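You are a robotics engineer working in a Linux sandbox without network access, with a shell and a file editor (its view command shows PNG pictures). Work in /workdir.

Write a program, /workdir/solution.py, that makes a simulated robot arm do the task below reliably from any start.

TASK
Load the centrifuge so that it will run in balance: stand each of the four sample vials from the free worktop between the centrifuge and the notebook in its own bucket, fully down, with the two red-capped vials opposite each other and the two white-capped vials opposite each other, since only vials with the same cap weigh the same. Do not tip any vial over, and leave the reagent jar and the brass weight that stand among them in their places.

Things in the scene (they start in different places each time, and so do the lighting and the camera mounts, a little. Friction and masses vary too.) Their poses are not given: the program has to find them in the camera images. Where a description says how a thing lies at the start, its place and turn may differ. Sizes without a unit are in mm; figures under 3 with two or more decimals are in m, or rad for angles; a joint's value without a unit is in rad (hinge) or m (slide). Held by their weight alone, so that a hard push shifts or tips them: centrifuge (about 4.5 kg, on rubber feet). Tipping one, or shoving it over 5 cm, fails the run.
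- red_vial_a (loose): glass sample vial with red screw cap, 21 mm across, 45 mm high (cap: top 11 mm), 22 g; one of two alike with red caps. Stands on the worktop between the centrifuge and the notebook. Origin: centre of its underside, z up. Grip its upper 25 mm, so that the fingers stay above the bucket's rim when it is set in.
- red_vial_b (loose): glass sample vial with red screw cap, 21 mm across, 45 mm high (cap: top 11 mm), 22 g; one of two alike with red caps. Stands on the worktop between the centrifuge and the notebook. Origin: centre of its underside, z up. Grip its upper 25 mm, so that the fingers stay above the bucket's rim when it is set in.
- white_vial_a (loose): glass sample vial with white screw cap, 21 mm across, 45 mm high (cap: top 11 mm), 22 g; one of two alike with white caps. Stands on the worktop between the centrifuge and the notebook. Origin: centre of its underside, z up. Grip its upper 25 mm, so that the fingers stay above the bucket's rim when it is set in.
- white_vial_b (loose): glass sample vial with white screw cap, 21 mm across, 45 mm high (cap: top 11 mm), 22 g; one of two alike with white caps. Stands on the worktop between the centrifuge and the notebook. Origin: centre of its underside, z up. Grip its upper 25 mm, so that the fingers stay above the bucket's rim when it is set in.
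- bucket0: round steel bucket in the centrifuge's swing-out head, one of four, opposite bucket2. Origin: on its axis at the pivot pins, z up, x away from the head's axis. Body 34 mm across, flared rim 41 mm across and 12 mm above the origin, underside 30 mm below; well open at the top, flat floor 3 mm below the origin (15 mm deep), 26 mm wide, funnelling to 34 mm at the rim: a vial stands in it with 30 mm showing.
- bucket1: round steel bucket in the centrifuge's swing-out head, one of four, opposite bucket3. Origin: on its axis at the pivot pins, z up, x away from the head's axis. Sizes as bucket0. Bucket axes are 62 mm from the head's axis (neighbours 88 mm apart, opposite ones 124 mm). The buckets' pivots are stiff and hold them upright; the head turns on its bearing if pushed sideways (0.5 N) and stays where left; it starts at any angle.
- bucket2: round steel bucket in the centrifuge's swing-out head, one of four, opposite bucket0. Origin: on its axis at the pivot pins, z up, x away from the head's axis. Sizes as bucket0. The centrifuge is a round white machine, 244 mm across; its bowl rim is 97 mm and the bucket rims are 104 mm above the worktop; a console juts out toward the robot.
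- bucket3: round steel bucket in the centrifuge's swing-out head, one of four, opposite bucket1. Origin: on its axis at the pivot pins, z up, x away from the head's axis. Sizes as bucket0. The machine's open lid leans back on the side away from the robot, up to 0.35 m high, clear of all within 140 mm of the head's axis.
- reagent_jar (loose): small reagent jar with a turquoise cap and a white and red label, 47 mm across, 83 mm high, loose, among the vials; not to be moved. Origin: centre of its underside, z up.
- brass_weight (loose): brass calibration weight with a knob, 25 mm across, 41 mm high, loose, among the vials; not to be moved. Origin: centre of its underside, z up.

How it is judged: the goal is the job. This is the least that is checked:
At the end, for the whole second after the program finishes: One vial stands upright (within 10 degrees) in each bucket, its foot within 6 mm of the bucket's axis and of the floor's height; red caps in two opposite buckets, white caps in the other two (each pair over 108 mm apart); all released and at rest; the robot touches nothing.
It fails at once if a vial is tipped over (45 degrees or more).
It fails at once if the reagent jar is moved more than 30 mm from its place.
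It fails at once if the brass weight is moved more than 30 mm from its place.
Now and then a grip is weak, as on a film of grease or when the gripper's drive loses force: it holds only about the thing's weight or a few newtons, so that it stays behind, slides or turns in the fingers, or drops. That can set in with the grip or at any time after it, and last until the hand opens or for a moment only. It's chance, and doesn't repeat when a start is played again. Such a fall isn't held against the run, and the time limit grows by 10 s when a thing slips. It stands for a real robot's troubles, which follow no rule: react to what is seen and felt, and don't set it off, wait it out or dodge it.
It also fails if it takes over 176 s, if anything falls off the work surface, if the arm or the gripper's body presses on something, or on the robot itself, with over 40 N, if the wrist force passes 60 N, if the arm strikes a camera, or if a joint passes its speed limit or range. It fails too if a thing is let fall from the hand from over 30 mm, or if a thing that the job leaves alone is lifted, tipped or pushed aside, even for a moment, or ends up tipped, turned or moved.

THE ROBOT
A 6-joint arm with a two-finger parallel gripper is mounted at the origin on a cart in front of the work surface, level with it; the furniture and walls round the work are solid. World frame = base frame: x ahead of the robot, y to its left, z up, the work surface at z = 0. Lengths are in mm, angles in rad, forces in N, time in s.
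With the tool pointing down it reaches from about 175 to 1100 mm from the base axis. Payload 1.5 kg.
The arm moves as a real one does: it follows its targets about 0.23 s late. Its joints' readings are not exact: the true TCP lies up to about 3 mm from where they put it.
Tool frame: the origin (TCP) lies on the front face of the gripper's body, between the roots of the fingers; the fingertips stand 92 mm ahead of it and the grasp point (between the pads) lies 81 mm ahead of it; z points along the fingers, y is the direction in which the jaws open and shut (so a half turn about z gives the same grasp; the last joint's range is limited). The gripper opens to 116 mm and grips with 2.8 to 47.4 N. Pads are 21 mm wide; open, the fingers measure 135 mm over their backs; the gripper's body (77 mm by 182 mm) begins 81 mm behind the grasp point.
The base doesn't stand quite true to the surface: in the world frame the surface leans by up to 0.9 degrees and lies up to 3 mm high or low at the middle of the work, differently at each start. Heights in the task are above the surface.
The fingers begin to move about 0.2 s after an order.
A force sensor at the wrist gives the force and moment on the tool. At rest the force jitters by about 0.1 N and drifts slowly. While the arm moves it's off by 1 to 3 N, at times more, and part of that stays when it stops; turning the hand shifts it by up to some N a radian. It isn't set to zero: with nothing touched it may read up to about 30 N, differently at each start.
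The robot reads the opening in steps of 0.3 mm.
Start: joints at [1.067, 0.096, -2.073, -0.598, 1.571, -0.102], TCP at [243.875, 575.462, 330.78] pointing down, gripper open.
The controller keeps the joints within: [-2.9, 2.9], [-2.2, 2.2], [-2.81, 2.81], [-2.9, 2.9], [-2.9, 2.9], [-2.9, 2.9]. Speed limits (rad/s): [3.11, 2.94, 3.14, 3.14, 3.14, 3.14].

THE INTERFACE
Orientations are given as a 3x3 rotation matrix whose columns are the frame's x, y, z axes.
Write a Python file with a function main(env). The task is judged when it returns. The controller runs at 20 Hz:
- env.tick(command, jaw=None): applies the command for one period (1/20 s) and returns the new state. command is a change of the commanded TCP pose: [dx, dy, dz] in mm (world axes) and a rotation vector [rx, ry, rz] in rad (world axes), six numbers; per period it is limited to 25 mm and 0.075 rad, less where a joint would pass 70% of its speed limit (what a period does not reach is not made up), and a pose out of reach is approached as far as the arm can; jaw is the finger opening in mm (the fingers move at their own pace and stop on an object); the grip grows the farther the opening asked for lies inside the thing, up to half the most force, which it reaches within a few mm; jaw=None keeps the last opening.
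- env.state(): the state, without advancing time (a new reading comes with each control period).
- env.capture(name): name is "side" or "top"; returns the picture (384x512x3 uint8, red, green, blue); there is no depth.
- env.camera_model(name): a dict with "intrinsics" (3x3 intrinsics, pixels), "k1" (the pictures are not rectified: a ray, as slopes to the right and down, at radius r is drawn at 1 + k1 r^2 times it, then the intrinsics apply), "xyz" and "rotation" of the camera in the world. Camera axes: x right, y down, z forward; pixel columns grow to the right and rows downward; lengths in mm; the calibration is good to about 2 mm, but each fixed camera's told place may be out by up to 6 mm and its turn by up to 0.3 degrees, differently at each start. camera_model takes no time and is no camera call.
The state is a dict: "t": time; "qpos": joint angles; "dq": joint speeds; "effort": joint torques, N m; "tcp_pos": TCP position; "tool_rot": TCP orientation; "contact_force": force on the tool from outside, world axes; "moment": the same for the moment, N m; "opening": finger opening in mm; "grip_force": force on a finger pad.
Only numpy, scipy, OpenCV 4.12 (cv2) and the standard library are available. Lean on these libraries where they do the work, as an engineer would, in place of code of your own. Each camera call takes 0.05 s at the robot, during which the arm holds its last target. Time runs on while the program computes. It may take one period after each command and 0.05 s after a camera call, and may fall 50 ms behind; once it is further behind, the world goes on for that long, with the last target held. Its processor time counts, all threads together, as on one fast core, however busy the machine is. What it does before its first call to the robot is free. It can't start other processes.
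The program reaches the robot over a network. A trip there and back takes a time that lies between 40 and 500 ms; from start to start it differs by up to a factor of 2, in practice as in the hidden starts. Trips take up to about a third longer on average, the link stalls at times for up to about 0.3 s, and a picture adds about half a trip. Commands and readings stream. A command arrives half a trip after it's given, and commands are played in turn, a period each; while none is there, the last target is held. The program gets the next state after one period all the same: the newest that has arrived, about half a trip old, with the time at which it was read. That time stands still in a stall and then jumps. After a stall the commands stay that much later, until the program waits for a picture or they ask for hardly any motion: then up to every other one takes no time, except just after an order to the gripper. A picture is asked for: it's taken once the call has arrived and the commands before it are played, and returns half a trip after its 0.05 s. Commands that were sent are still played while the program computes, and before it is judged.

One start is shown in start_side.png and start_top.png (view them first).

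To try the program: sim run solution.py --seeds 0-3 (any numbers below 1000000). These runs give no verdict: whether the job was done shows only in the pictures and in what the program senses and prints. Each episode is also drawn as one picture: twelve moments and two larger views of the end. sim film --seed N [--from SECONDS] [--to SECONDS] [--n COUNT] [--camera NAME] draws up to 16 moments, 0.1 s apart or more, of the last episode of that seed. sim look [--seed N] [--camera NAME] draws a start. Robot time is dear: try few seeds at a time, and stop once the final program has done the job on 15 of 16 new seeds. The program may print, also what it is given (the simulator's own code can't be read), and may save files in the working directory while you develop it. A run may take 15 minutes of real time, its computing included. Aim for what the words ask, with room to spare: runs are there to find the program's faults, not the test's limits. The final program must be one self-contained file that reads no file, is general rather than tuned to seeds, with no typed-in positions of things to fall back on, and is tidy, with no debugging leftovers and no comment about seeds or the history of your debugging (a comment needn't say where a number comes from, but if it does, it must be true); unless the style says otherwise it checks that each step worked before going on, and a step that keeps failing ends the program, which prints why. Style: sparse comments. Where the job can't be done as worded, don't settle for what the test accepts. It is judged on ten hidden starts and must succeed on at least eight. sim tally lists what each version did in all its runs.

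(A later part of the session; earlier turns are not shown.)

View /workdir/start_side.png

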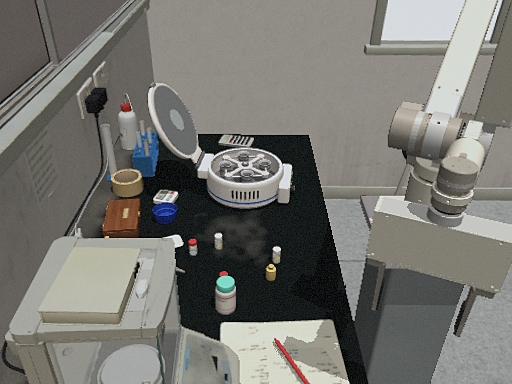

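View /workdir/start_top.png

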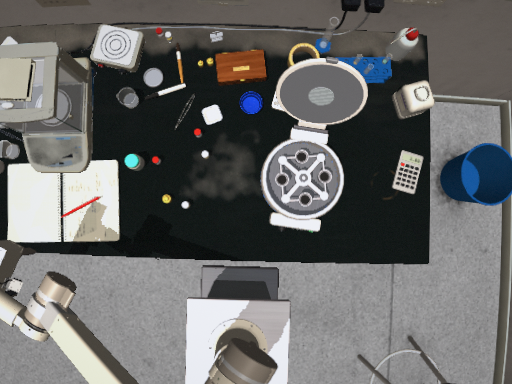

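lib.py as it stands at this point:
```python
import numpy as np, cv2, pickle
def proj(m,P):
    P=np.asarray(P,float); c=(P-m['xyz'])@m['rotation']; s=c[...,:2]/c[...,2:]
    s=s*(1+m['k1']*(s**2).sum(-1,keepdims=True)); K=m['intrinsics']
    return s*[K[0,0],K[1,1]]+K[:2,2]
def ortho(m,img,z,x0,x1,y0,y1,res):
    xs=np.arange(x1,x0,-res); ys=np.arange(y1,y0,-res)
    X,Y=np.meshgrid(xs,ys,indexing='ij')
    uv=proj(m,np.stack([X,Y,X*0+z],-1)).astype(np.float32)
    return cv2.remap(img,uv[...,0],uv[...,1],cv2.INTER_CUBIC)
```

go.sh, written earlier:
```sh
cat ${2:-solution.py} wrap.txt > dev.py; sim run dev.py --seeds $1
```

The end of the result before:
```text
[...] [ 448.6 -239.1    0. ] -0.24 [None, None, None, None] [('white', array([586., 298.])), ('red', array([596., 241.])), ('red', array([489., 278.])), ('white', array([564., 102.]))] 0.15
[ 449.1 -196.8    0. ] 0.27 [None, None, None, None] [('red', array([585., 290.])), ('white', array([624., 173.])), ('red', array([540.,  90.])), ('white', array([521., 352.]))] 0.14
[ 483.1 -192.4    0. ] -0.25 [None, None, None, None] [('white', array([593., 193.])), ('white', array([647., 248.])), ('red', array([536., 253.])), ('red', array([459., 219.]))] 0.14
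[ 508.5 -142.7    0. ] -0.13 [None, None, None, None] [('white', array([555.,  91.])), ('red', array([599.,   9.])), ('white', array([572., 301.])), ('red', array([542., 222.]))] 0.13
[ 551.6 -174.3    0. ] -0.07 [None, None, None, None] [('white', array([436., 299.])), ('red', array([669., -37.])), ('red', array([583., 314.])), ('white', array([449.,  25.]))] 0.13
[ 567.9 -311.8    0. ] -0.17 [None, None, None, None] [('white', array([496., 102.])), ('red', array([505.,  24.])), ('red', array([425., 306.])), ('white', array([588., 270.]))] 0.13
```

```bash
cd /workdir; time sh go.sh 0-1
```

```text
seed 0: ran (99.53 s, 0.64 s of it while the program computed)
  peaks (forces smoothed over 0.04 s; joint_speed as a share of its limit): {'wrist_N': 16.78, 'joint_speed': 0.29}
  printed:
    calib [-2.51  0.06  3.11 -0.    0.    0.   -1.48  1.02 12.54 -0.   -0.    0.    5.35 -0.    0.01] 0.2529262765353337 1027 [108, 87, 101, 100, 119, 90, 41, 75, 34, 61, 39, 67, 37, 68]
    load [None, None, None, None] [array([ 519.4, -276.9,   91.5]), array([ 452.7, -220. ,   92.2]), array([ 395.8, -286.8,   91.8]), array([ 462.5, -343.6,   91.1])] [Vial(colour='white', foot=array([516.17, -16.72,   4.79])), Vial(colour='white', foot=array([521.11, 324.98,   7.72])), Vial(colour='red', foot=array([618.23, 154.31,   5.96])), Vial(colour='red', foot=array([398.54, 170.08,   6.75]))]
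    pick Vial(colour='white', foot=array([516.17, -16.72,   4.79])) 26.90199133162556 -14.999999999999998 11.175
     at [-1.2  0.6 -0.7]
     grip 20.52 23.69189335462579
     carried 20.52 23.691217953746673
     contact [-0.1 -0.  -0.5] [ 0.   0.  -2.7] [-0.7 -0.2  3.2] 26.2
     then [ 1.5 -1.2 -0.8] [-3.  -0.1 16.6] 20.52 23.696953414182644
    load ['white', None, None, None] [array([ 519.3, -277.9,   91.5]), array([ 453.3, -220.1,   92.2]), array([ 395.6, -286.1,   91.8]), array([ 461.6, -343.9,   91.1])] [Vial(colour='white', foot=array([521.11, 324.96,   7.72])), Vial(colour='red', foot=array([618.31, 154.39,   5.96])), Vial(colour='red', foot=array([398.55, 170.01,   6.75]))]
    pick Vial(colour='red', foot=array([398.55, 170.01,   6.75])) 53.73247678616253 -14.999999999999998 32.7583
     at [-1.2 -0.3 -0.7]
     grip 20.52 23.69266295205307
     carried 20.52 23.690814020064863
     contact [ 0.  -0.1 -0.4] [ 0.   0.  -2.3] [-0.7  0.5  4.8] 47.1667
     then [ 1.8 -0.9 -0.6] [-0.9  2.  15.5] 20.52 23.750395384122385
    load ['white', 'red', None, None] [array([ 519.5, -279.5,   91.5]), array([ 455.1, -220. ,   92.2]), array([ 395.6, -284.4,   91.8]), array([ 460. , -343.9,   91.1])] [Vial(colour='white', foot=array([521.14, 324.98,   7.72])), Vial(colour='red', foot=array([618.26, 154.28,   5.96]))]
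    pick Vial(colour='red', foot=array([618.26, 154.28,   5.96])) 112.09966074593471 -14.999999999999998 53.0083
     at [-0.4 -0.  -0.5]
     grip 20.52 23.69275866047495
     carried 20.52 23.692215999409427
     contact [-0.1 -0.  -1.2] [ 0.  0. -3.] [-0.5  0.4  4.2] 68.6917
     then [ 1.3 -1.2 -1.3] [-0.8  2.5 15.3] 20.52 23.747760134119744
    load ['white', 'red', None, 'red'] [array([ 519.3, -278.3,   91.5]), array([ 453.8, -220. ,   92.2]), array([ 395.5, -285.5,   91.8]), array([ 461. , -343.8,   91.1])] [Vial(colour='white', foot=array([521.12, 324.97,   7.72]))]
    pick Vial(colour='white', foot=array([521.12, 324.97,   7.72])) 67.45688381456601 -14.999999999999998 75.1417
     at [-0.6 -0.8 -0.8]
     grip 20.52 23.690263003736618
     carried 20.52 23.68883255196124
     contact [ 0.1 -0.1 -1.5] [ 0.  0. -3.] [-1.1  0.3  5.2] 91.25
     then [ 1.3 -1.3 -1.7] [-2.4  0.2 14.9] 20.52 23.7187810373689
    load ['white', 'red', 'white', 'red'] [array([ 519.5, -277.3,   91.5]), array([ 453.2, -220. ,   92.2]), array([ 395.9, -286.3,   91.8]), array([ 462.2, -343.7,   91.1])] []
    runs/215655_410.88.pkl
seed 1: ran (98.56 s, 0.76 s of it while the program computed)
  peaks (forces smoothed over 0.04 s; joint_speed as a share of its limit): {'wrist_N': 18.0, 'joint_speed': 0.33}
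  printed:
    calib [ 1.95 -0.68  6.02 -0.01 -0.   -0.   -2.5   2.48  5.37  0.   -0.    0.    1.56 -0.    0.  ] 0.27416407932977904 1051 [104, 94, 100, 71, 131, 119, 40, 72, 39, 67, 35, 64, 41, 74]
    load [None, None, None, None] [array([ 500.4, -167.1,   90.1]), array([ 413.3, -157.2,   90.1]), array([ 403.4, -244.3,   89.9]), array([ 490.5, -254.3,   89.9])] [Vial(colour='red', foot=array([588.97, 281.92,   2.05])), Vial(colour='white', foot=array([628.21, 165.32,   1.8 ])), Vial(colour='red', foot=array([543.81,  81.  ,   1.63])), Vial(colour='white', foot=array([525.04, 343.28,   2.18]))]
    pick Vial(colour='red', foot=array([543.81,  81.  ,   1.63])) 42.721606642667965 14.999999999999998 11.4083
     at [-1.5  0.4 -1. ]
     grip 20.52 23.699924764587195
     carried 20.52 23.700038195966044
     contact [ 0.  -0.2 -0. ] [ 0.   0.  -1.8] [-0.5  0.3  3.8] 26.4917
     then [ 1.6 -1.  -0.2] [-1.3 -0.4 13.7] 20.52 23.701294693237287
    load ['red', None, None, None] [array([ 501.5, -168.5,   90.1]), array([ 414.6, -156.6,   90.1]), array([ 402.7, -243.5,   89.9]), array([ 489.6, -255.4,   89.9])] [Vial(colour='red', foot=array([588.96, 281.93,   2.05])), Vial(colour='white', foot=array([525.05, 343.24,   2.18])), Vial(colour='white', foot=array([628.19, 165.3 ,   1.8 ]))]
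    pick Vial(colour='white', foot=array([628.19, 165.3 ,   1.8 ])) 45.155441587471586 14.999999999999998 32.2417
     at [-0.9 -0.1 -0.7]
     grip 20.52 23.699994761882408
     carried 20.52 23.70011634138791
     contact [ 0.3 -0.1  2. ] [0. 0. 0.] [-0.7  0.3  5. ] 47.2417
     then [ 2.1 -1.   1.8] [-2.4  2.1 17.7] 20.52 23.736892107219774
    load ['red', 'white', None, None] [array([ 501.6, -168.7,   90.1]), array([ 414.8, -156.3,   90.1]), array([ 402.3, -243.1,   89.9]), array([ 489.1, -255.5,   89.9])] [Vial(colour='red', foot=array([588.96, 281.91,   2.05])), Vial(colour='white', foot=array([525.04, 343.26,   2.18]))]
    pick Vial(colour='red', foot=array([588.96, 281.91,   2.05])) 26.123540931709712 14.999999999999998 52.8333
     at [-0.6 -0.2 -0.6]
     grip 20.52 23.699858486652374
     carried 20.52 23.70001047849655
     contact [ 0.1 -0.1  2.4] [0.  0.  0.8] [-0.2  0.7  4.2] 68.425
     then [ 1.7 -1.4  2.3] [-1.2 -0.  14.4] 20.52 23.711476027965546
    load ['red', 'white', 'red', None] [array([ 500.4, -167.2,   90.1]), array([ 413.2, -157.4,   90.1]), array([ 403.5, -244.5,   89.9]), array([ 490.6, -254.3,   89.9])] [Vial(colour='white', foot=array([525.03, 343.25,   2.18]))]
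    pick Vial(colour='white', foot=array([525.03, 343.25,   2.18])) 41.35122608412386 14.999999999999998 74.45
     at [-0.7 -0.2 -0.6]
     grip 20.52 23.69955335213035
     carried 20.52 23.699291347957114
     contact [ 0.  -0.   1.1] [ 0.   0.  -0.5] [-0.1  0.5  4.8] 90.0417
     then [ 1.4 -0.8  0.9] [-1.6  1.5 14.7] 20.52 23.720858078609126
    load ['red', 'white', 'red', 'white'] [array([ 500.3, -167.1,   90.1]), array([ 413.1, -157.6,   90.1]), array([ 403.6, -244.7,   89.9]), array([ 490.8, -254.2,   89.9])] []
    runs/215656_427.56.pkl
seed 0 drawn, picture: /workdir/pics/film_13_0.png
seed 1 drawn, picture: /workdir/pics/film_13_1.png
2 run

real	1m39.090s
user	0m0.025s
sys	0m0.007s
```

View /workdir/pics/film_13_0.png

```bash
cd /workdir; python3 -c "
from lib import *
import glob
d=pickle.load(open(sorted(glob.glob('runs/*'))[0],'rb'))
for c,j,s in d['log']:
  if 19<s['t']<28.5 or 13.5<s['t']<18: print(round(s['t'],2),c[:3].round(2),(s['tcp_pos']+81*s['tool_rot'][:,2]).round(1),s['contact_force'].round(1),s['moment'].round(2),round(s['opening'],1),round(s['grip_force'],1))
" | awk 'NR%2==0'
```

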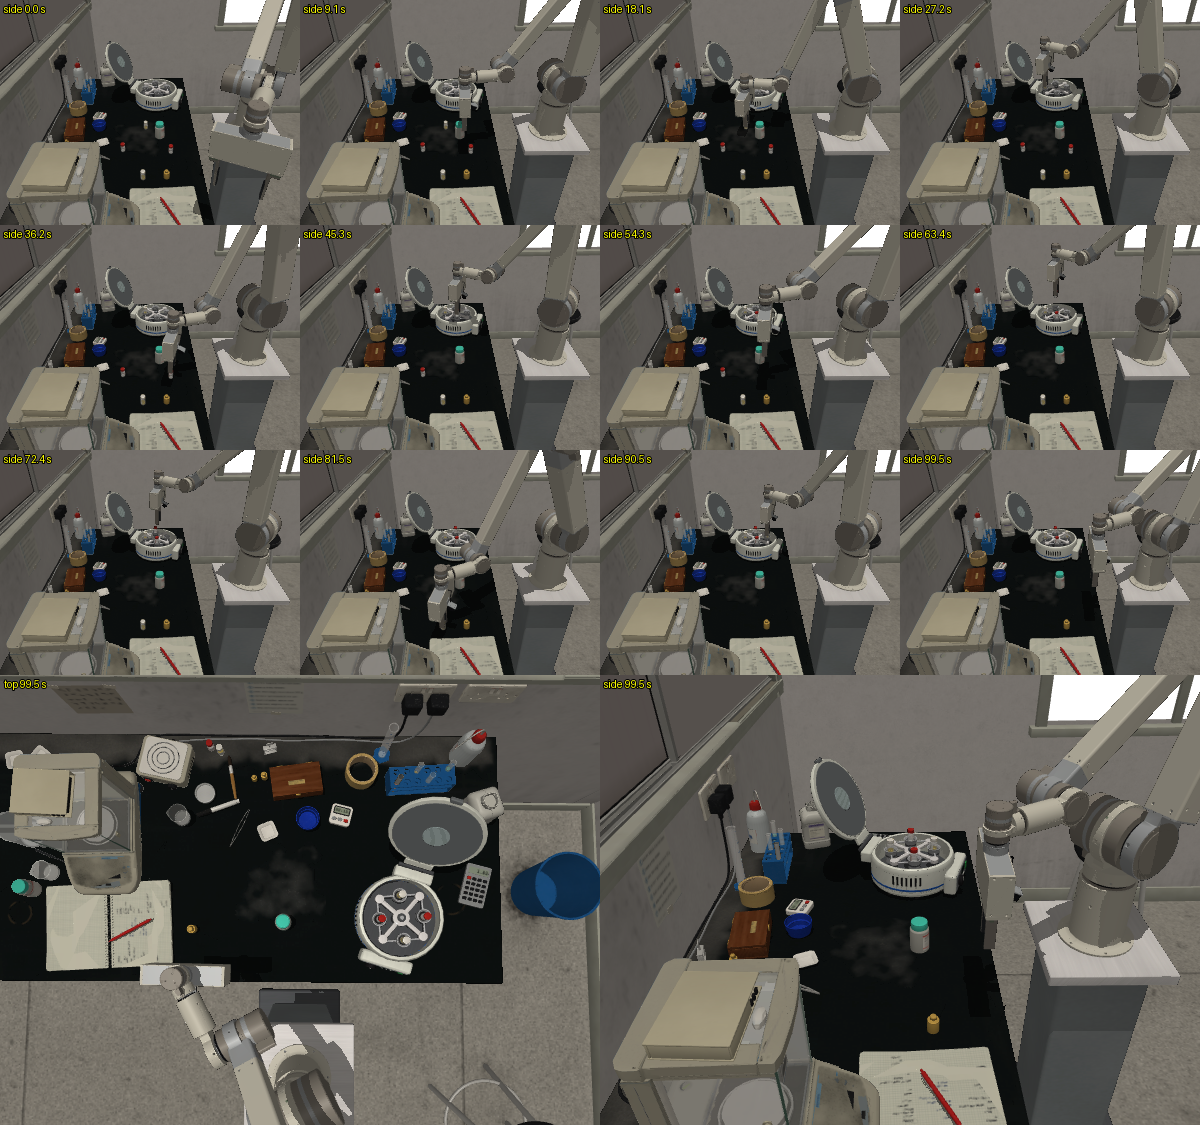

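```text
13.57 [ 0.    0.   -7.16] [512.5 -19.2 200.4] [ 3.5  4.4 -8.4] [ 0.05 -0.11 -0.  ] 42.1 0.0
13.64 [ 0.    0.   -8.27] [514.5 -18.  199.2] [ 3.2  3.8 -8.4] [ 0.03 -0.1  -0.02] 42.1 0.0
13.76 [ 0.    0.   -8.27] [517.9 -17.6 194.6] [ 3.6  3.7 -7.8] [ 0.06 -0.07 -0.02] 42.1 0.0
13.86 [ 0.    0.   -7.16] [521.3 -17.8 186.7] [ 2.9  4.1 -7.5] [ 0.04 -0.08 -0.03] 42.1 0.0
13.96 [ 0.    0.   -5.07] [521.6 -17.8 172.7] [ 1.5  3.4 -6.6] [ 0.02 -0.08 -0.  ] 42.1 0.0
14.04 [ 0.   0.  -2.3] [521.3 -17.6 159.4] [ 3.3  4.7 -8.1] [ 0.05 -0.07 -0.01] 42.1 0.0
14.16 [ 0.    0.   -0.65] [520.9 -17.6 141.2] [ 3.4  5.3 -8.2] [ 0.06 -0.08 -0.01] 42.1 0.0
14.26 [ 0.    0.   -3.02] [520.5 -17.5 128. ] [ 3.8  3.4 -9.5] [ 0.06 -0.07  0.01] 42.1 0.0
14.35 [ 0.    0.   -4.58] [519.8 -17.4 119.3] [ 3.8  4.  -8.7] [ 0.06 -0.1  -0.01] 42.1 0.0
14.44 [ 0.    0.   -4.92] [518.7 -17.3 113.9] [ 3.6  4.1 -9.3] [ 0.06 -0.09  0.  ] 42.1 0.0
14.55 [ 0.    0.   -3.94] [518.3 -17.1 108.8] [ 3.9  3.8 -8.2] [ 0.06 -0.07 -0.01] 42.1 0.0
14.66 [ 0.   0.  -1.9] [518.  -16.6 101.3] [ 3.   3.7 -8.2] [ 0.04 -0.1  -0.02] 42.1 0.0
14.72 [0. 0. 0.] [517.6 -16.5  95.2] [ 3.4  3.  -7.8] [ 0.04 -0.08 -0.01] 42.1 0.0
14.86 [0. 0. 0.] [516.5 -16.3  82.8] [ 2.8  3.4 -9.3] [ 0.05 -0.09 -0.01] 42.1 0.0
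14.94 [0. 0. 0.] [516.  -16.2  76.9] [ 3.   3.4 -8.7] [ 0.06 -0.08  0.  ] 42.1 0.0
15.05 [0. 0. 0.] [515.9 -16.2  73.2] [ 3.2  3.6 -8.1] [ 0.05 -0.09 -0.01] 42.1 0.0
15.16 [0. 0. 0.] [516.4 -16.3  72.4] [ 3.1  4.  -8.3] [ 0.03 -0.08 -0.01] 42.1 0.0
15.27 [0. 0. 0.] [516.7 -16.3  72.4] [ 3.5  3.8 -8.1] [ 0.04 -0.09 -0.02] 42.1 0.0
15.37 [-0.1  -0.1  -0.39] [516.8 -16.3  72.3] [ 3.4  3.7 -8.2] [ 0.05 -0.08  0.  ] 42.1 0.0
15.46 [-0.1  -0.1  -0.39] [516.7 -16.3  72. ] [ 3.5  3.9 -8. ] [ 0.04 -0.09 -0.01] 42.1 0.0
15.55 [0. 0. 0.] [516.7 -16.3  71.9] [ 3.3  3.5 -8.3] [ 0.04 -0.09 -0.02] 42.1 0.0
15.67 [0. 0. 0.] [516.6 -16.3  71.5] [ 3.9  3.8 -8.3] [ 0.04 -0.07 -0.01] 42.1 0.0
15.76 [0. 0. 0.] [516.3 -16.3  70.8] [ 4.1  3.9 -8.3] [ 0.05 -0.09 -0.01] 42.1 0.0
15.86 [ 0.    0.   -0.81] [516.2 -16.2  70.4] [ 3.6  3.9 -8.4] [ 0.05 -0.08 -0.02] 42.1 0.0
15.97 [ 0.    0.   -1.78] [516.1 -16.2  70.2] [ 3.6  4.  -8.3] [ 0.05 -0.09 -0.03] 42.1 0.0
16.04 [ 0.    0.   -2.51] [515.7 -16.2  70. ] [ 3.7  3.7 -8.1] [ 0.04 -0.08 -0.01] 42.1 0.0
16.16 [ 0.   0.  -2.9] [515.6 -16.2  69.2] [ 3.5  3.9 -8.1] [ 0.04 -0.07 -0.02] 42.1 0.0
16.25 [ 0.   0.  -2.9] [515.7 -16.3  67.5] [ 3.8  3.5 -8. ] [ 0.04 -0.08  0.  ] 42.1 0.0
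16.37 [ 0.    0.   -2.51] [515.8 -16.3  63.3] [ 3.4  2.9 -8.1] [ 0.03 -0.07  0.  ] 42.1 0.0
16.4 [ 0.    0.   -1.78] [515.9 -16.3  61.8] [ 2.6  3.3 -7.7] [ 0.04 -0.09 -0.  ] 42.1 0.0
16.56 [ 0.    0.   -0.81] [515.6 -16.3  53.2] [ 3.2  3.6 -8.5] [ 0.04 -0.08 -0.01] 42.1 0.0
16.67 [0. 0. 0.] [515.2 -16.2  47.5] [ 3.3  4.3 -7.8] [ 0.05 -0.1   0.01] 42.1 0.0
16.76 [0. 0. 0.] [515.2 -16.2  43.9] [ 3.3  4.3 -8.2] [ 0.06 -0.09 -0.02] 42.1 0.0
16.85 [0. 0. 0.] [515.1 -16.1  41. ] [ 3.9  3.6 -8.1] [ 0.03 -0.11 -0.  ] 42.1 0.0
16.94 [0. 0. 0.] [514.9 -16.1  39. ] [ 3.8  3.4 -8.6] [ 0.04 -0.09 -0.01] 42.1 0.0
17.05 [0. 0. 0.] [515.  -16.1  38.2] [ 3.8  3.5 -8.1] [ 0.05 -0.08 -0.  ] 42.1 0.0
17.17 [0. 0. 0.] [515.1 -16.2  38. ] [ 3.6  3.8 -8. ] [ 0.04 -0.09 -0.02] 42.1 0.0
17.25 [0. 0. 0.] [515.1 -16.3  38. ] [ 3.5  3.7 -8. ] [ 0.05 -0.09 -0.  ] 42.1 0.0
17.36 [0. 0. 0.] [515.1 -16.7  37.8] [ 3.5  3.5 -8.3] [ 0.02 -0.07 -0.02] 42.1 0.0
17.44 [0. 0. 0.] [515.  -16.8  37.7] [ 3.6  3.6 -8.4] [ 0.03 -0.11 -0.01] 42.1 0.0
17.56 [0. 0. 0.] [515.  -16.8  37.7] [ 3.5  3.6 -8.4] [ 0.03 -0.1  -0.01] 33.9 0.0
17.66 [0. 0. 0.] [515.  -16.9  37.7] [ 3.4  3.5 -8.3] [ 0.01 -0.09 -0.02] 21.5 0.0
17.77 [0. 0. 0.] [515.  -16.9  37.6] [ 3.4  3.6 -8. ] [ 0.03 -0.08 -0.01] 20.5 23.7
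17.85 [0. 0. 0.] [515.  -16.9  37.6] [ 3.4  3.7 -8. ] [ 0.05 -0.07 -0.01] 20.5 23.7
17.96 [0. 0. 0.] [515.  -16.9  37.6] [ 3.4  3.6 -7.7] [ 0.02 -0.07 -0.01] 20.5 23.7
19.04 [0.   0.   0.82] [516.4 -17.1 145. ] [ 2.5  3.3 -8.1] [ 0.03 -0.09 -0.03] 20.5 23.7
19.16 [ 0.03 -2.44  0.  ] [516.8 -17.1 167.3] [ 2.1  3.4 -7.4] [ 0.05 -0.09 -0.01] 20.5 23.7
19.24 [ 0.07 -5.58  0.  ] [516.9 -17.2 180. ] [ 2.1  4.1 -7.8] [ 0.05 -0.09 -0.01] 20.5 23.7
19.36 [ 0.11 -8.44  0.  ] [516.9 -17.2 191.8] [ 3.2  3.3 -9.4] [ 0.02 -0.07 -0.01] 20.5 23.7
19.47 [  0.14 -10.88   0.  ] [516.3 -18.4 196.1] [ 3.1  4.2 -8.5] [ 0.08 -0.09  0.  ] 20.5 23.7
19.57 [  0.16 -12.77   0.  ] [515.8 -23.4 197.1] [ 3.9  4.2 -8.7] [ 0.09 -0.1  -0.01] 20.5 23.7
19.66 [  0.18 -14.02   0.  ] [515.8 -32.7 197.7] [ 3.1  5.3 -8.6] [ 0.1  -0.09  0.  ] 20.5 23.7
19.75 [  0.18 -14.57  -0.  ] [516.3 -46.5 199.2] [ 2.4  3.9 -8.2] [ 0.08 -0.08  0.  ] 20.5 23.7
19.86 [  0.18 -14.38   0.  ] [517.2 -67.9 201.6] [ 2.6  3.1 -9.7] [ 0.08 -0.08 -0.01] 20.5 23.7
19.97 [  0.17 -13.48   0.  ] [517.7 -93.7 202.1] [ 3.5  2.5 -8. ] [ 0.07 -0.09 -0.01] 20.5 23.7
20.07 [  0.15 -11.9    0.  ] [ 518.  -120.1  202.1] [  4.2   3.9 -10.5] [ 0.05 -0.1  -0.  ] 20.5 23.7
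20.17 [ 0.12 -9.72  0.  ] [ 518.4 -148.   202. ] [ 3.9  2.3 -8.3] [ 0.06 -0.08 -0.  ] 20.5 23.7
20.26 [ 0.09 -7.06  0.  ] [ 518.7 -173.8  202.1] [ 3.9  3.2 -7.8] [ 0.04 -0.09 -0.01] 20.5 23.7
20.37 [ 0.05 -4.04  0.  ] [ 519.1 -202.7  202.3] [ 3.2  2.6 -7.9] [ 0.03 -0.08 -0.01] 20.5 23.7
20.44 [ 0.01 -0.82  0.  ] [ 519.1 -220.9  202.3] [ 3.3  4.8 -7.5] [ 0.03 -0.09  0.  ] 20.5 23.7
20.56 [ 0.    0.   -2.16] [ 519.  -245.   202.2] [ 3.7  3.8 -8.9] [ 0.   -0.08 -0.01] 20.5 23.7
20.66 [ 0.    0.   -4.36] [ 519.1 -260.2  201.6] [ 4.   2.7 -9.4] [-0.   -0.1  -0.02] 20.5 23.7
20.76 [ 0.    0.   -5.19] [ 519.1 -269.5  200.5] [ 2.8  3.5 -9.6] [ 0.03 -0.08 -0.02] 20.5 23.7
20.85 [ 0.    0.   -4.36] [ 518.8 -273.3  198.8] [ 3.7  3.3 -7.5] [ 0.02 -0.07 -0.01] 20.5 23.7
20.97 [ 0.    0.   -2.16] [ 518.9 -275.1  194.1] [ 3.9  3.3 -9.1] [ 0.05 -0.07 -0.01] 20.5 23.7
21.05 [0. 0. 0.] [ 521.2 -277.1  190.3] [ 3.   3.9 -8.2] [ 0.03 -0.09  0.01] 20.5 23.7
21.16 [0. 0. 0.] [ 522.5 -278.4  182. ] [ 4.4  3.7 -7.8] [ 0.04 -0.1  -0.01] 20.5 23.7
21.26 [0. 0. 0.] [ 520.7 -277.6  172.1] [ 4.8  3.7 -8.3] [ 0.05 -0.09 -0.  ] 20.5 23.7
21.36 [0. 0. 0.] [ 519.2 -276.8  165.8] [ 3.3  4.1 -8.1] [ 0.05 -0.07 -0.02] 20.5 23.7
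21.45 [0. 0. 0.] [ 519.1 -276.9  164. ] [ 3.6  4.  -8.6] [ 0.06 -0.09 -0.02] 20.5 23.7
21.53 [0. 0. 0.] [ 519.3 -277.1  163.8] [ 3.4  4.3 -8.4] [ 0.06 -0.08 -0.01] 20.5 23.7
21.65 [-0.04  0.14 -0.14] [ 519.4 -277.3  163.7] [ 3.7  4.4 -8.6] [ 0.07 -0.09 -0.01] 20.5 23.7
21.76 [0. 0. 0.] [ 519.3 -277.2  163.4] [ 3.8  4.3 -8.5] [ 0.06 -0.1  -0.01] 20.5 23.7
21.87 [0. 0. 0.] [ 519.2 -277.1  163.1] [ 3.8  4.2 -8.3] [ 0.06 -0.11 -0.01] 20.5 23.7
21.96 [0. 0. 0.] [ 519.1 -277.   162.8] [ 3.8  4.4 -8.5] [ 0.06 -0.08 -0.02] 20.5 23.7
22.04 [0. 0. 0.] [ 519.  -277.   162.7] [ 3.6  4.1 -8.4] [ 0.06 -0.07 -0.  ] 20.5 23.7
22.15 [0. 0. 0.] [ 518.9 -276.9  162.5] [ 3.6  4.2 -8.6] [ 0.06 -0.09 -0.01] 20.5 23.7
22.15 [0. 0. 0.] [ 518.9 -276.9  162.5] [ 3.6  4.2 -8.6] [ 0.06 -0.09 -0.01] 20.5 23.7
22.37 [0. 0. 0.] [ 518.9 -276.9  162.5] [ 3.7  4.3 -8.4] [ 0.05 -0.11 -0.01] 20.5 23.7
22.44 [ 0.    0.   -0.75] [ 518.9 -276.9  162.5] [ 3.7  4.2 -8.5] [ 0.07 -0.09 -0.02] 20.5 23.7
22.56 [ 0.    0.   -0.75] [ 518.9 -276.9  162.5] [ 3.7  4.1 -8.5] [ 0.06 -0.08 -0.01] 20.5 23.7
22.65 [ 0.    0.   -0.75] [ 518.9 -277.   162.4] [ 3.5  4.1 -8.3] [ 0.04 -0.08 -0.02] 20.5 23.7
22.75 [ 0.    0.   -0.75] [ 519.  -277.   161.8] [ 3.6  4.2 -8.3] [ 0.04 -0.08  0.01] 20.5 23.7
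22.85 [ 0.    0.   -0.75] [ 519.  -276.9  160.5] [ 4.1  4.5 -8.6] [ 0.08 -0.1  -0.01] 20.5 23.7
22.97 [ 0.    0.   -0.75] [ 518.9 -276.8  158.7] [ 3.   4.  -8.6] [ 0.04 -0.1  -0.01] 20.5 23.7
23.05 [ 0.    0.   -0.75] [ 518.9 -276.8  157.5] [ 3.1  3.6 -7.8] [ 0.04 -0.09 -0.01] 20.5 23.7
23.16 [ 0.    0.   -0.75] [ 518.9 -276.8  155.9] [ 3.3  4.1 -8.4] [ 0.03 -0.09 -0.01] 20.5 23.7
23.23 [ 0.    0.   -0.75] [ 519.  -276.8  155. ] [ 3.   4.2 -8.3] [ 0.04 -0.08  0.  ] 20.5 23.7
23.35 [ 0.    0.   -0.75] [ 519.  -276.8  153.2] [ 3.7  4.2 -8.4] [ 0.05 -0.08 -0.  ] 20.5 23.7
23.44 [ 0.    0.   -0.75] [ 519.  -276.8  151.8] [ 3.4  4.3 -8.4] [ 0.04 -0.07  0.01] 20.5 23.7
23.56 [ 0.    0.   -0.75] [ 519.  -276.8  150. ] [ 4.1  4.1 -8.4] [ 0.05 -0.09 -0.02] 20.5 23.7
23.67 [ 0.    0.   -0.75] [ 519.  -276.8  148.4] [ 2.7  3.9 -8.6] [ 0.04 -0.08 -0.02] 20.5 23.7
23.75 [ 0.    0.   -0.75] [ 519.  -276.8  147.2] [ 3.3  4.  -8.3] [ 0.04 -0.07 -0.02] 20.5 23.7
23.85 [ 0.    0.   -0.75] [ 519.  -276.8  145.7] [ 3.8  4.2 -8.3] [ 0.03 -0.08 -0.01] 20.5 23.7
23.97 [ 0.    0.   -0.75] [ 519.  -276.8  143.9] [ 3.8  3.8 -8.6] [ 0.06 -0.1  -0.03] 20.5 23.7
24.06 [ 0.    0.   -0.75] [ 519.  -276.8  142.6] [ 3.5  4.1 -9. ] [ 0.04 -0.09 -0.  ] 20.5 23.7
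24.06 [ 0.    0.   -0.75] [ 519.  -276.8  142.6] [ 3.5  4.1 -9. ] [ 0.04 -0.09 -0.  ] 20.5 23.7
24.06 [ 0.    0.   -0.75] [ 519.  -276.8  142.6] [ 3.5  4.1 -9. ] [ 0.04 -0.09 -0.  ] 20.5 23.7
24.36 [ 0.    0.   -0.75] [ 518.9 -276.7  138.5] [ 3.5  3.8 -8.4] [ 0.03 -0.1  -0.02] 20.5 23.7
24.45 [ 0.    0.   -0.75] [ 518.9 -276.8  138. ] [ 3.5  3.6 -8.2] [ 0.04 -0.1  -0.01] 20.5 23.7
24.5 [ 0.    0.   -0.25] [ 519.  -276.8  137.8] [ 3.5  3.6 -8.3] [ 0.05 -0.1  -0.02] 20.5 23.7
24.67 [ 0.    0.   -0.25] [ 519.1 -276.9  136.4] [ 3.2  4.2 -8.1] [ 0.05 -0.08  0.  ] 20.5 23.7
24.76 [ 0.    0.   -0.25] [ 519.  -276.8  135. ] [ 2.9  3.9 -8.6] [ 0.04 -0.08 -0.01] 20.5 23.7
24.85 [ 0.    0.   -0.25] [ 519.  -276.7  133.6] [ 3.7  4.  -8.6] [ 0.06 -0.08 -0.  ] 20.5 23.7
24.96 [ 0.    0.   -0.25] [ 518.9 -276.7  132. ] [ 3.4  4.3 -8.5] [ 0.06 -0.07 -0.01] 20.5 23.7
25.06 [ 0.    0.   -0.25] [ 518.9 -276.7  130.7] [ 3.7  3.9 -8.6] [ 0.03 -0.08 -0.01] 20.5 23.7
25.16 [ 0.    0.   -0.25] [ 518.9 -276.8  130. ] [ 3.5  3.6 -8.4] [ 0.06 -0.08  0.  ] 20.5 23.7
25.25 [ 0.    0.   -0.25] [ 519.  -276.8  129.4] [ 3.8  3.5 -8.4] [ 0.05 -0.09 -0.02] 20.5 23.7
25.35 [ 0.    0.   -0.25] [ 519.  -276.8  129. ] [ 3.1  3.9 -8.4] [ 0.06 -0.09  0.  ] 20.5 23.7
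25.46 [ 0.    0.   -0.25] [ 519.  -276.8  128.4] [ 3.4  4.1 -8.5] [ 0.04 -0.09 -0.01] 20.5 23.7
25.57 [ 0.    0.   -0.25] [ 519.  -276.8  127.8] [ 3.7  3.8 -8.6] [ 0.04 -0.1  -0.01] 20.5 23.7
25.66 [ 0.    0.   -0.25] [ 519.  -276.8  127.4] [ 3.5  4.1 -8.5] [ 0.04 -0.1  -0.02] 20.5 23.7
25.77 [ 0.    0.   -0.25] [ 519.  -276.8  126.8] [ 3.6  4.  -7.9] [ 0.05 -0.09 -0.01] 20.5 23.7
25.78 [ 0.    0.   -0.25] [ 519.  -276.8  126.7] [ 3.6  4.1 -8.2] [ 0.04 -0.08 -0.02] 20.5 23.7
25.78 [ 0.    0.   -0.25] [ 519.  -276.8  126.7] [ 3.6  4.1 -8.2] [ 0.04 -0.08 -0.02] 20.5 23.7
26.07 [ 0.    0.   -0.25] [ 519.  -276.8  125.3] [ 3.5  3.7 -7.8] [ 0.05 -0.08 -0.01] 20.5 23.7
26.17 [ 0.    0.   -0.25] [ 519.1 -276.9  125. ] [ 3.3  4.  -5.9] [ 0.12 -0.02 -0.02] 20.5 23.7
26.23 [0. 0. 0.] [ 519.3 -277.   124.9] [ 2.9  4.1 -4.1] [0.14 0.02 0.  ] 20.5 23.7
26.35 [0. 0. 0.] [ 519.7 -277.3  124.9] [ 2.4  4.  -0.7] [ 0.15  0.18 -0.01] 20.5 23.7
26.47 [0. 0. 0.] [ 520.1 -277.6  124.8] [2.1 4.  2. ] [ 0.13  0.27 -0.01] 20.5 23.7
26.56 [0. 0. 0.] [ 520.4 -277.8  124.8] [1.6 4.2 4. ] [ 0.13  0.33 -0.01] 20.5 23.7
26.66 [0. 0. 0.] [ 520.7 -278.   124.8] [1.1 4.5 6.4] [ 0.13  0.42 -0.01] 20.5 23.7
26.75 [0. 0. 0.] [ 520.9 -278.2  124.7] [0.9 3.9 7.4] [ 0.1   0.46 -0.02] 20.5 23.7
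26.84 [0. 0. 0.] [ 521.  -278.2  124.7] [0.6 4.  8.1] [ 0.13  0.48 -0.01] 20.5 23.7
26.92 [0. 0. 0.] [ 521.  -278.2  124.7] [0.7 4.1 8.2] [ 0.12  0.56 -0.02] 20.5 23.7
26.92 [0. 0. 0.] [ 521.  -278.2  124.7] [0.7 4.1 8.2] [ 0.12  0.56 -0.02] 20.5 23.7
27.16 [0. 0. 0.] [ 521.1 -278.3  124.7] [0.7 4.  8.2] [ 0.12  0.53 -0.02] 20.5 23.7
27.24 [0. 0. 0.] [ 521.1 -278.3  124.7] [0.7 4.1 8.3] [ 0.12  0.53 -0.02] 20.5 23.7
27.36 [0. 0. 0.] [ 521.1 -278.3  124.7] [0.7 4.1 8.3] [ 0.12  0.54 -0.02] 20.5 23.7
27.47 [0. 0. 0.] [ 521.1 -278.3  124.7] [0.7 4.1 8.3] [ 0.14  0.54 -0.01] 20.5 23.7
27.56 [0. 0. 0.] [ 520.6 -277.9  123.8] [ 4.   3.6 -7.1] [ 0.04 -0.12 -0.01] 25.0 0.0
27.66 [0. 0. 0.] [ 519.8 -277.4  122.4] [ 3.5  4.1 -8.1] [ 0.05 -0.08  0.01] 36.6 0.0
27.76 [0. 0. 0.] [ 519.6 -277.2  122. ] [ 3.4  4.1 -7.9] [ 0.04 -0.06 -0.02] 41.4 0.0
27.85 [0. 0. 0.] [ 519.2 -277.   121.7] [ 3.1  3.9 -8.2] [ 0.05 -0.08 -0.03] 42.1 0.0
27.96 [0. 0. 0.] [ 519.  -276.8  121.5] [ 3.4  3.8 -8.4] [ 0.05 -0.07  0.01] 42.1 0.0
28.06 [0. 0. 0.] [ 518.9 -276.7  121.4] [ 3.4  3.9 -8.1] [ 0.06 -0.08  0.  ] 42.1 0.0
28.17 [0.  0.  1.5] [ 518.8 -276.7  121.3] [ 3.5  4.1 -8.2] [ 0.04 -0.05 -0.01] 42.1 0.0
28.26 [0.   0.   3.11] [ 518.8 -276.7  121.3] [ 3.2  4.  -8.4] [ 0.04 -0.08 -0.02] 42.1 0.0
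28.37 [0.   0.   3.88] [ 518.6 -276.5  121.1] [ 3.3  4.1 -8. ] [ 0.04 -0.1  -0.01] 42.1 0.0
28.42 [0.   0.   3.62] [ 518.3 -276.3  120.8] [ 3.   3.8 -7.7] [ 0.03 -0.08 -0.01] 42.1 0.0
28.42 [0.   0.   2.38] [ 518.3 -276.3  120.8] [ 3.   3.8 -7.7] [ 0.03 -0.08 -0.01] 42.1 0.0
28.42 [0.   0.   0.51] [ 518.3 -276.3  120.8] [ 3.   3.8 -7.7] [ 0.03 -0.08 -0.01] 42.1 0.0
```

```bash
cd /workdir; cat > k.py <<'E'
from lib import *
import glob
from scipy.spatial.transform import Rotation as R
from scipy.optimize import least_squares
S=[s for f in ('explore','cal_0') for s in pickle.load(open(f'data/{f}.pkl','rb'))['log'][::10]]
def fk(q,p):
    r=np.array([np.cos(q[0]),np.sin(q[0]),0]); n=np.array([-r[1],r[0],0]); z=np.array([0,0,1.])
    f=lambda a:np.sin(a)*r+np.cos(a)*z
    a=q[1];b=a-q[2];c=b+q[3]
    return p[0]*z+p[1]*f(a)+p[2]*f(b)+p[3]*f(c)+p[4]*n+p[6]*r
x=least_squares(lambda p:np.ravel([fk(s['qpos'],p)+p[5]*s['tool_rot'][:,2]-s['tcp_pos'] for s in S]),[200,500,500,150,60,150,0]);print(x.x.round(1),np.abs(x.fun).max())
T=[]
for f,c in zip(sorted(glob.glob('runs/*')),[(462,-280),(449,-205)]):
    d=pickle.load(open(f,'rb')); T.append(ortho(d['top'],d['end']['top'],134,c[0]-120,c[0]+120,c[1]-120,c[1]+120,.5))
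    u=proj(d['side'],[*c,100]); T.append(cv2.resize(cv2.getRectSubPix(d['end']['side'],(80,80),tuple(map(float,u))),(480,480),interpolation=cv2.INTER_CUBIC))
cv2.imwrite('a.png',np.hstack(T)[...,::-1])
E
python3 k.py
```

View /workdir/a.png

```text
[287.  472.8 493.7 168.5  63.9 149.    0. ] 4.547473508864641e-13
```

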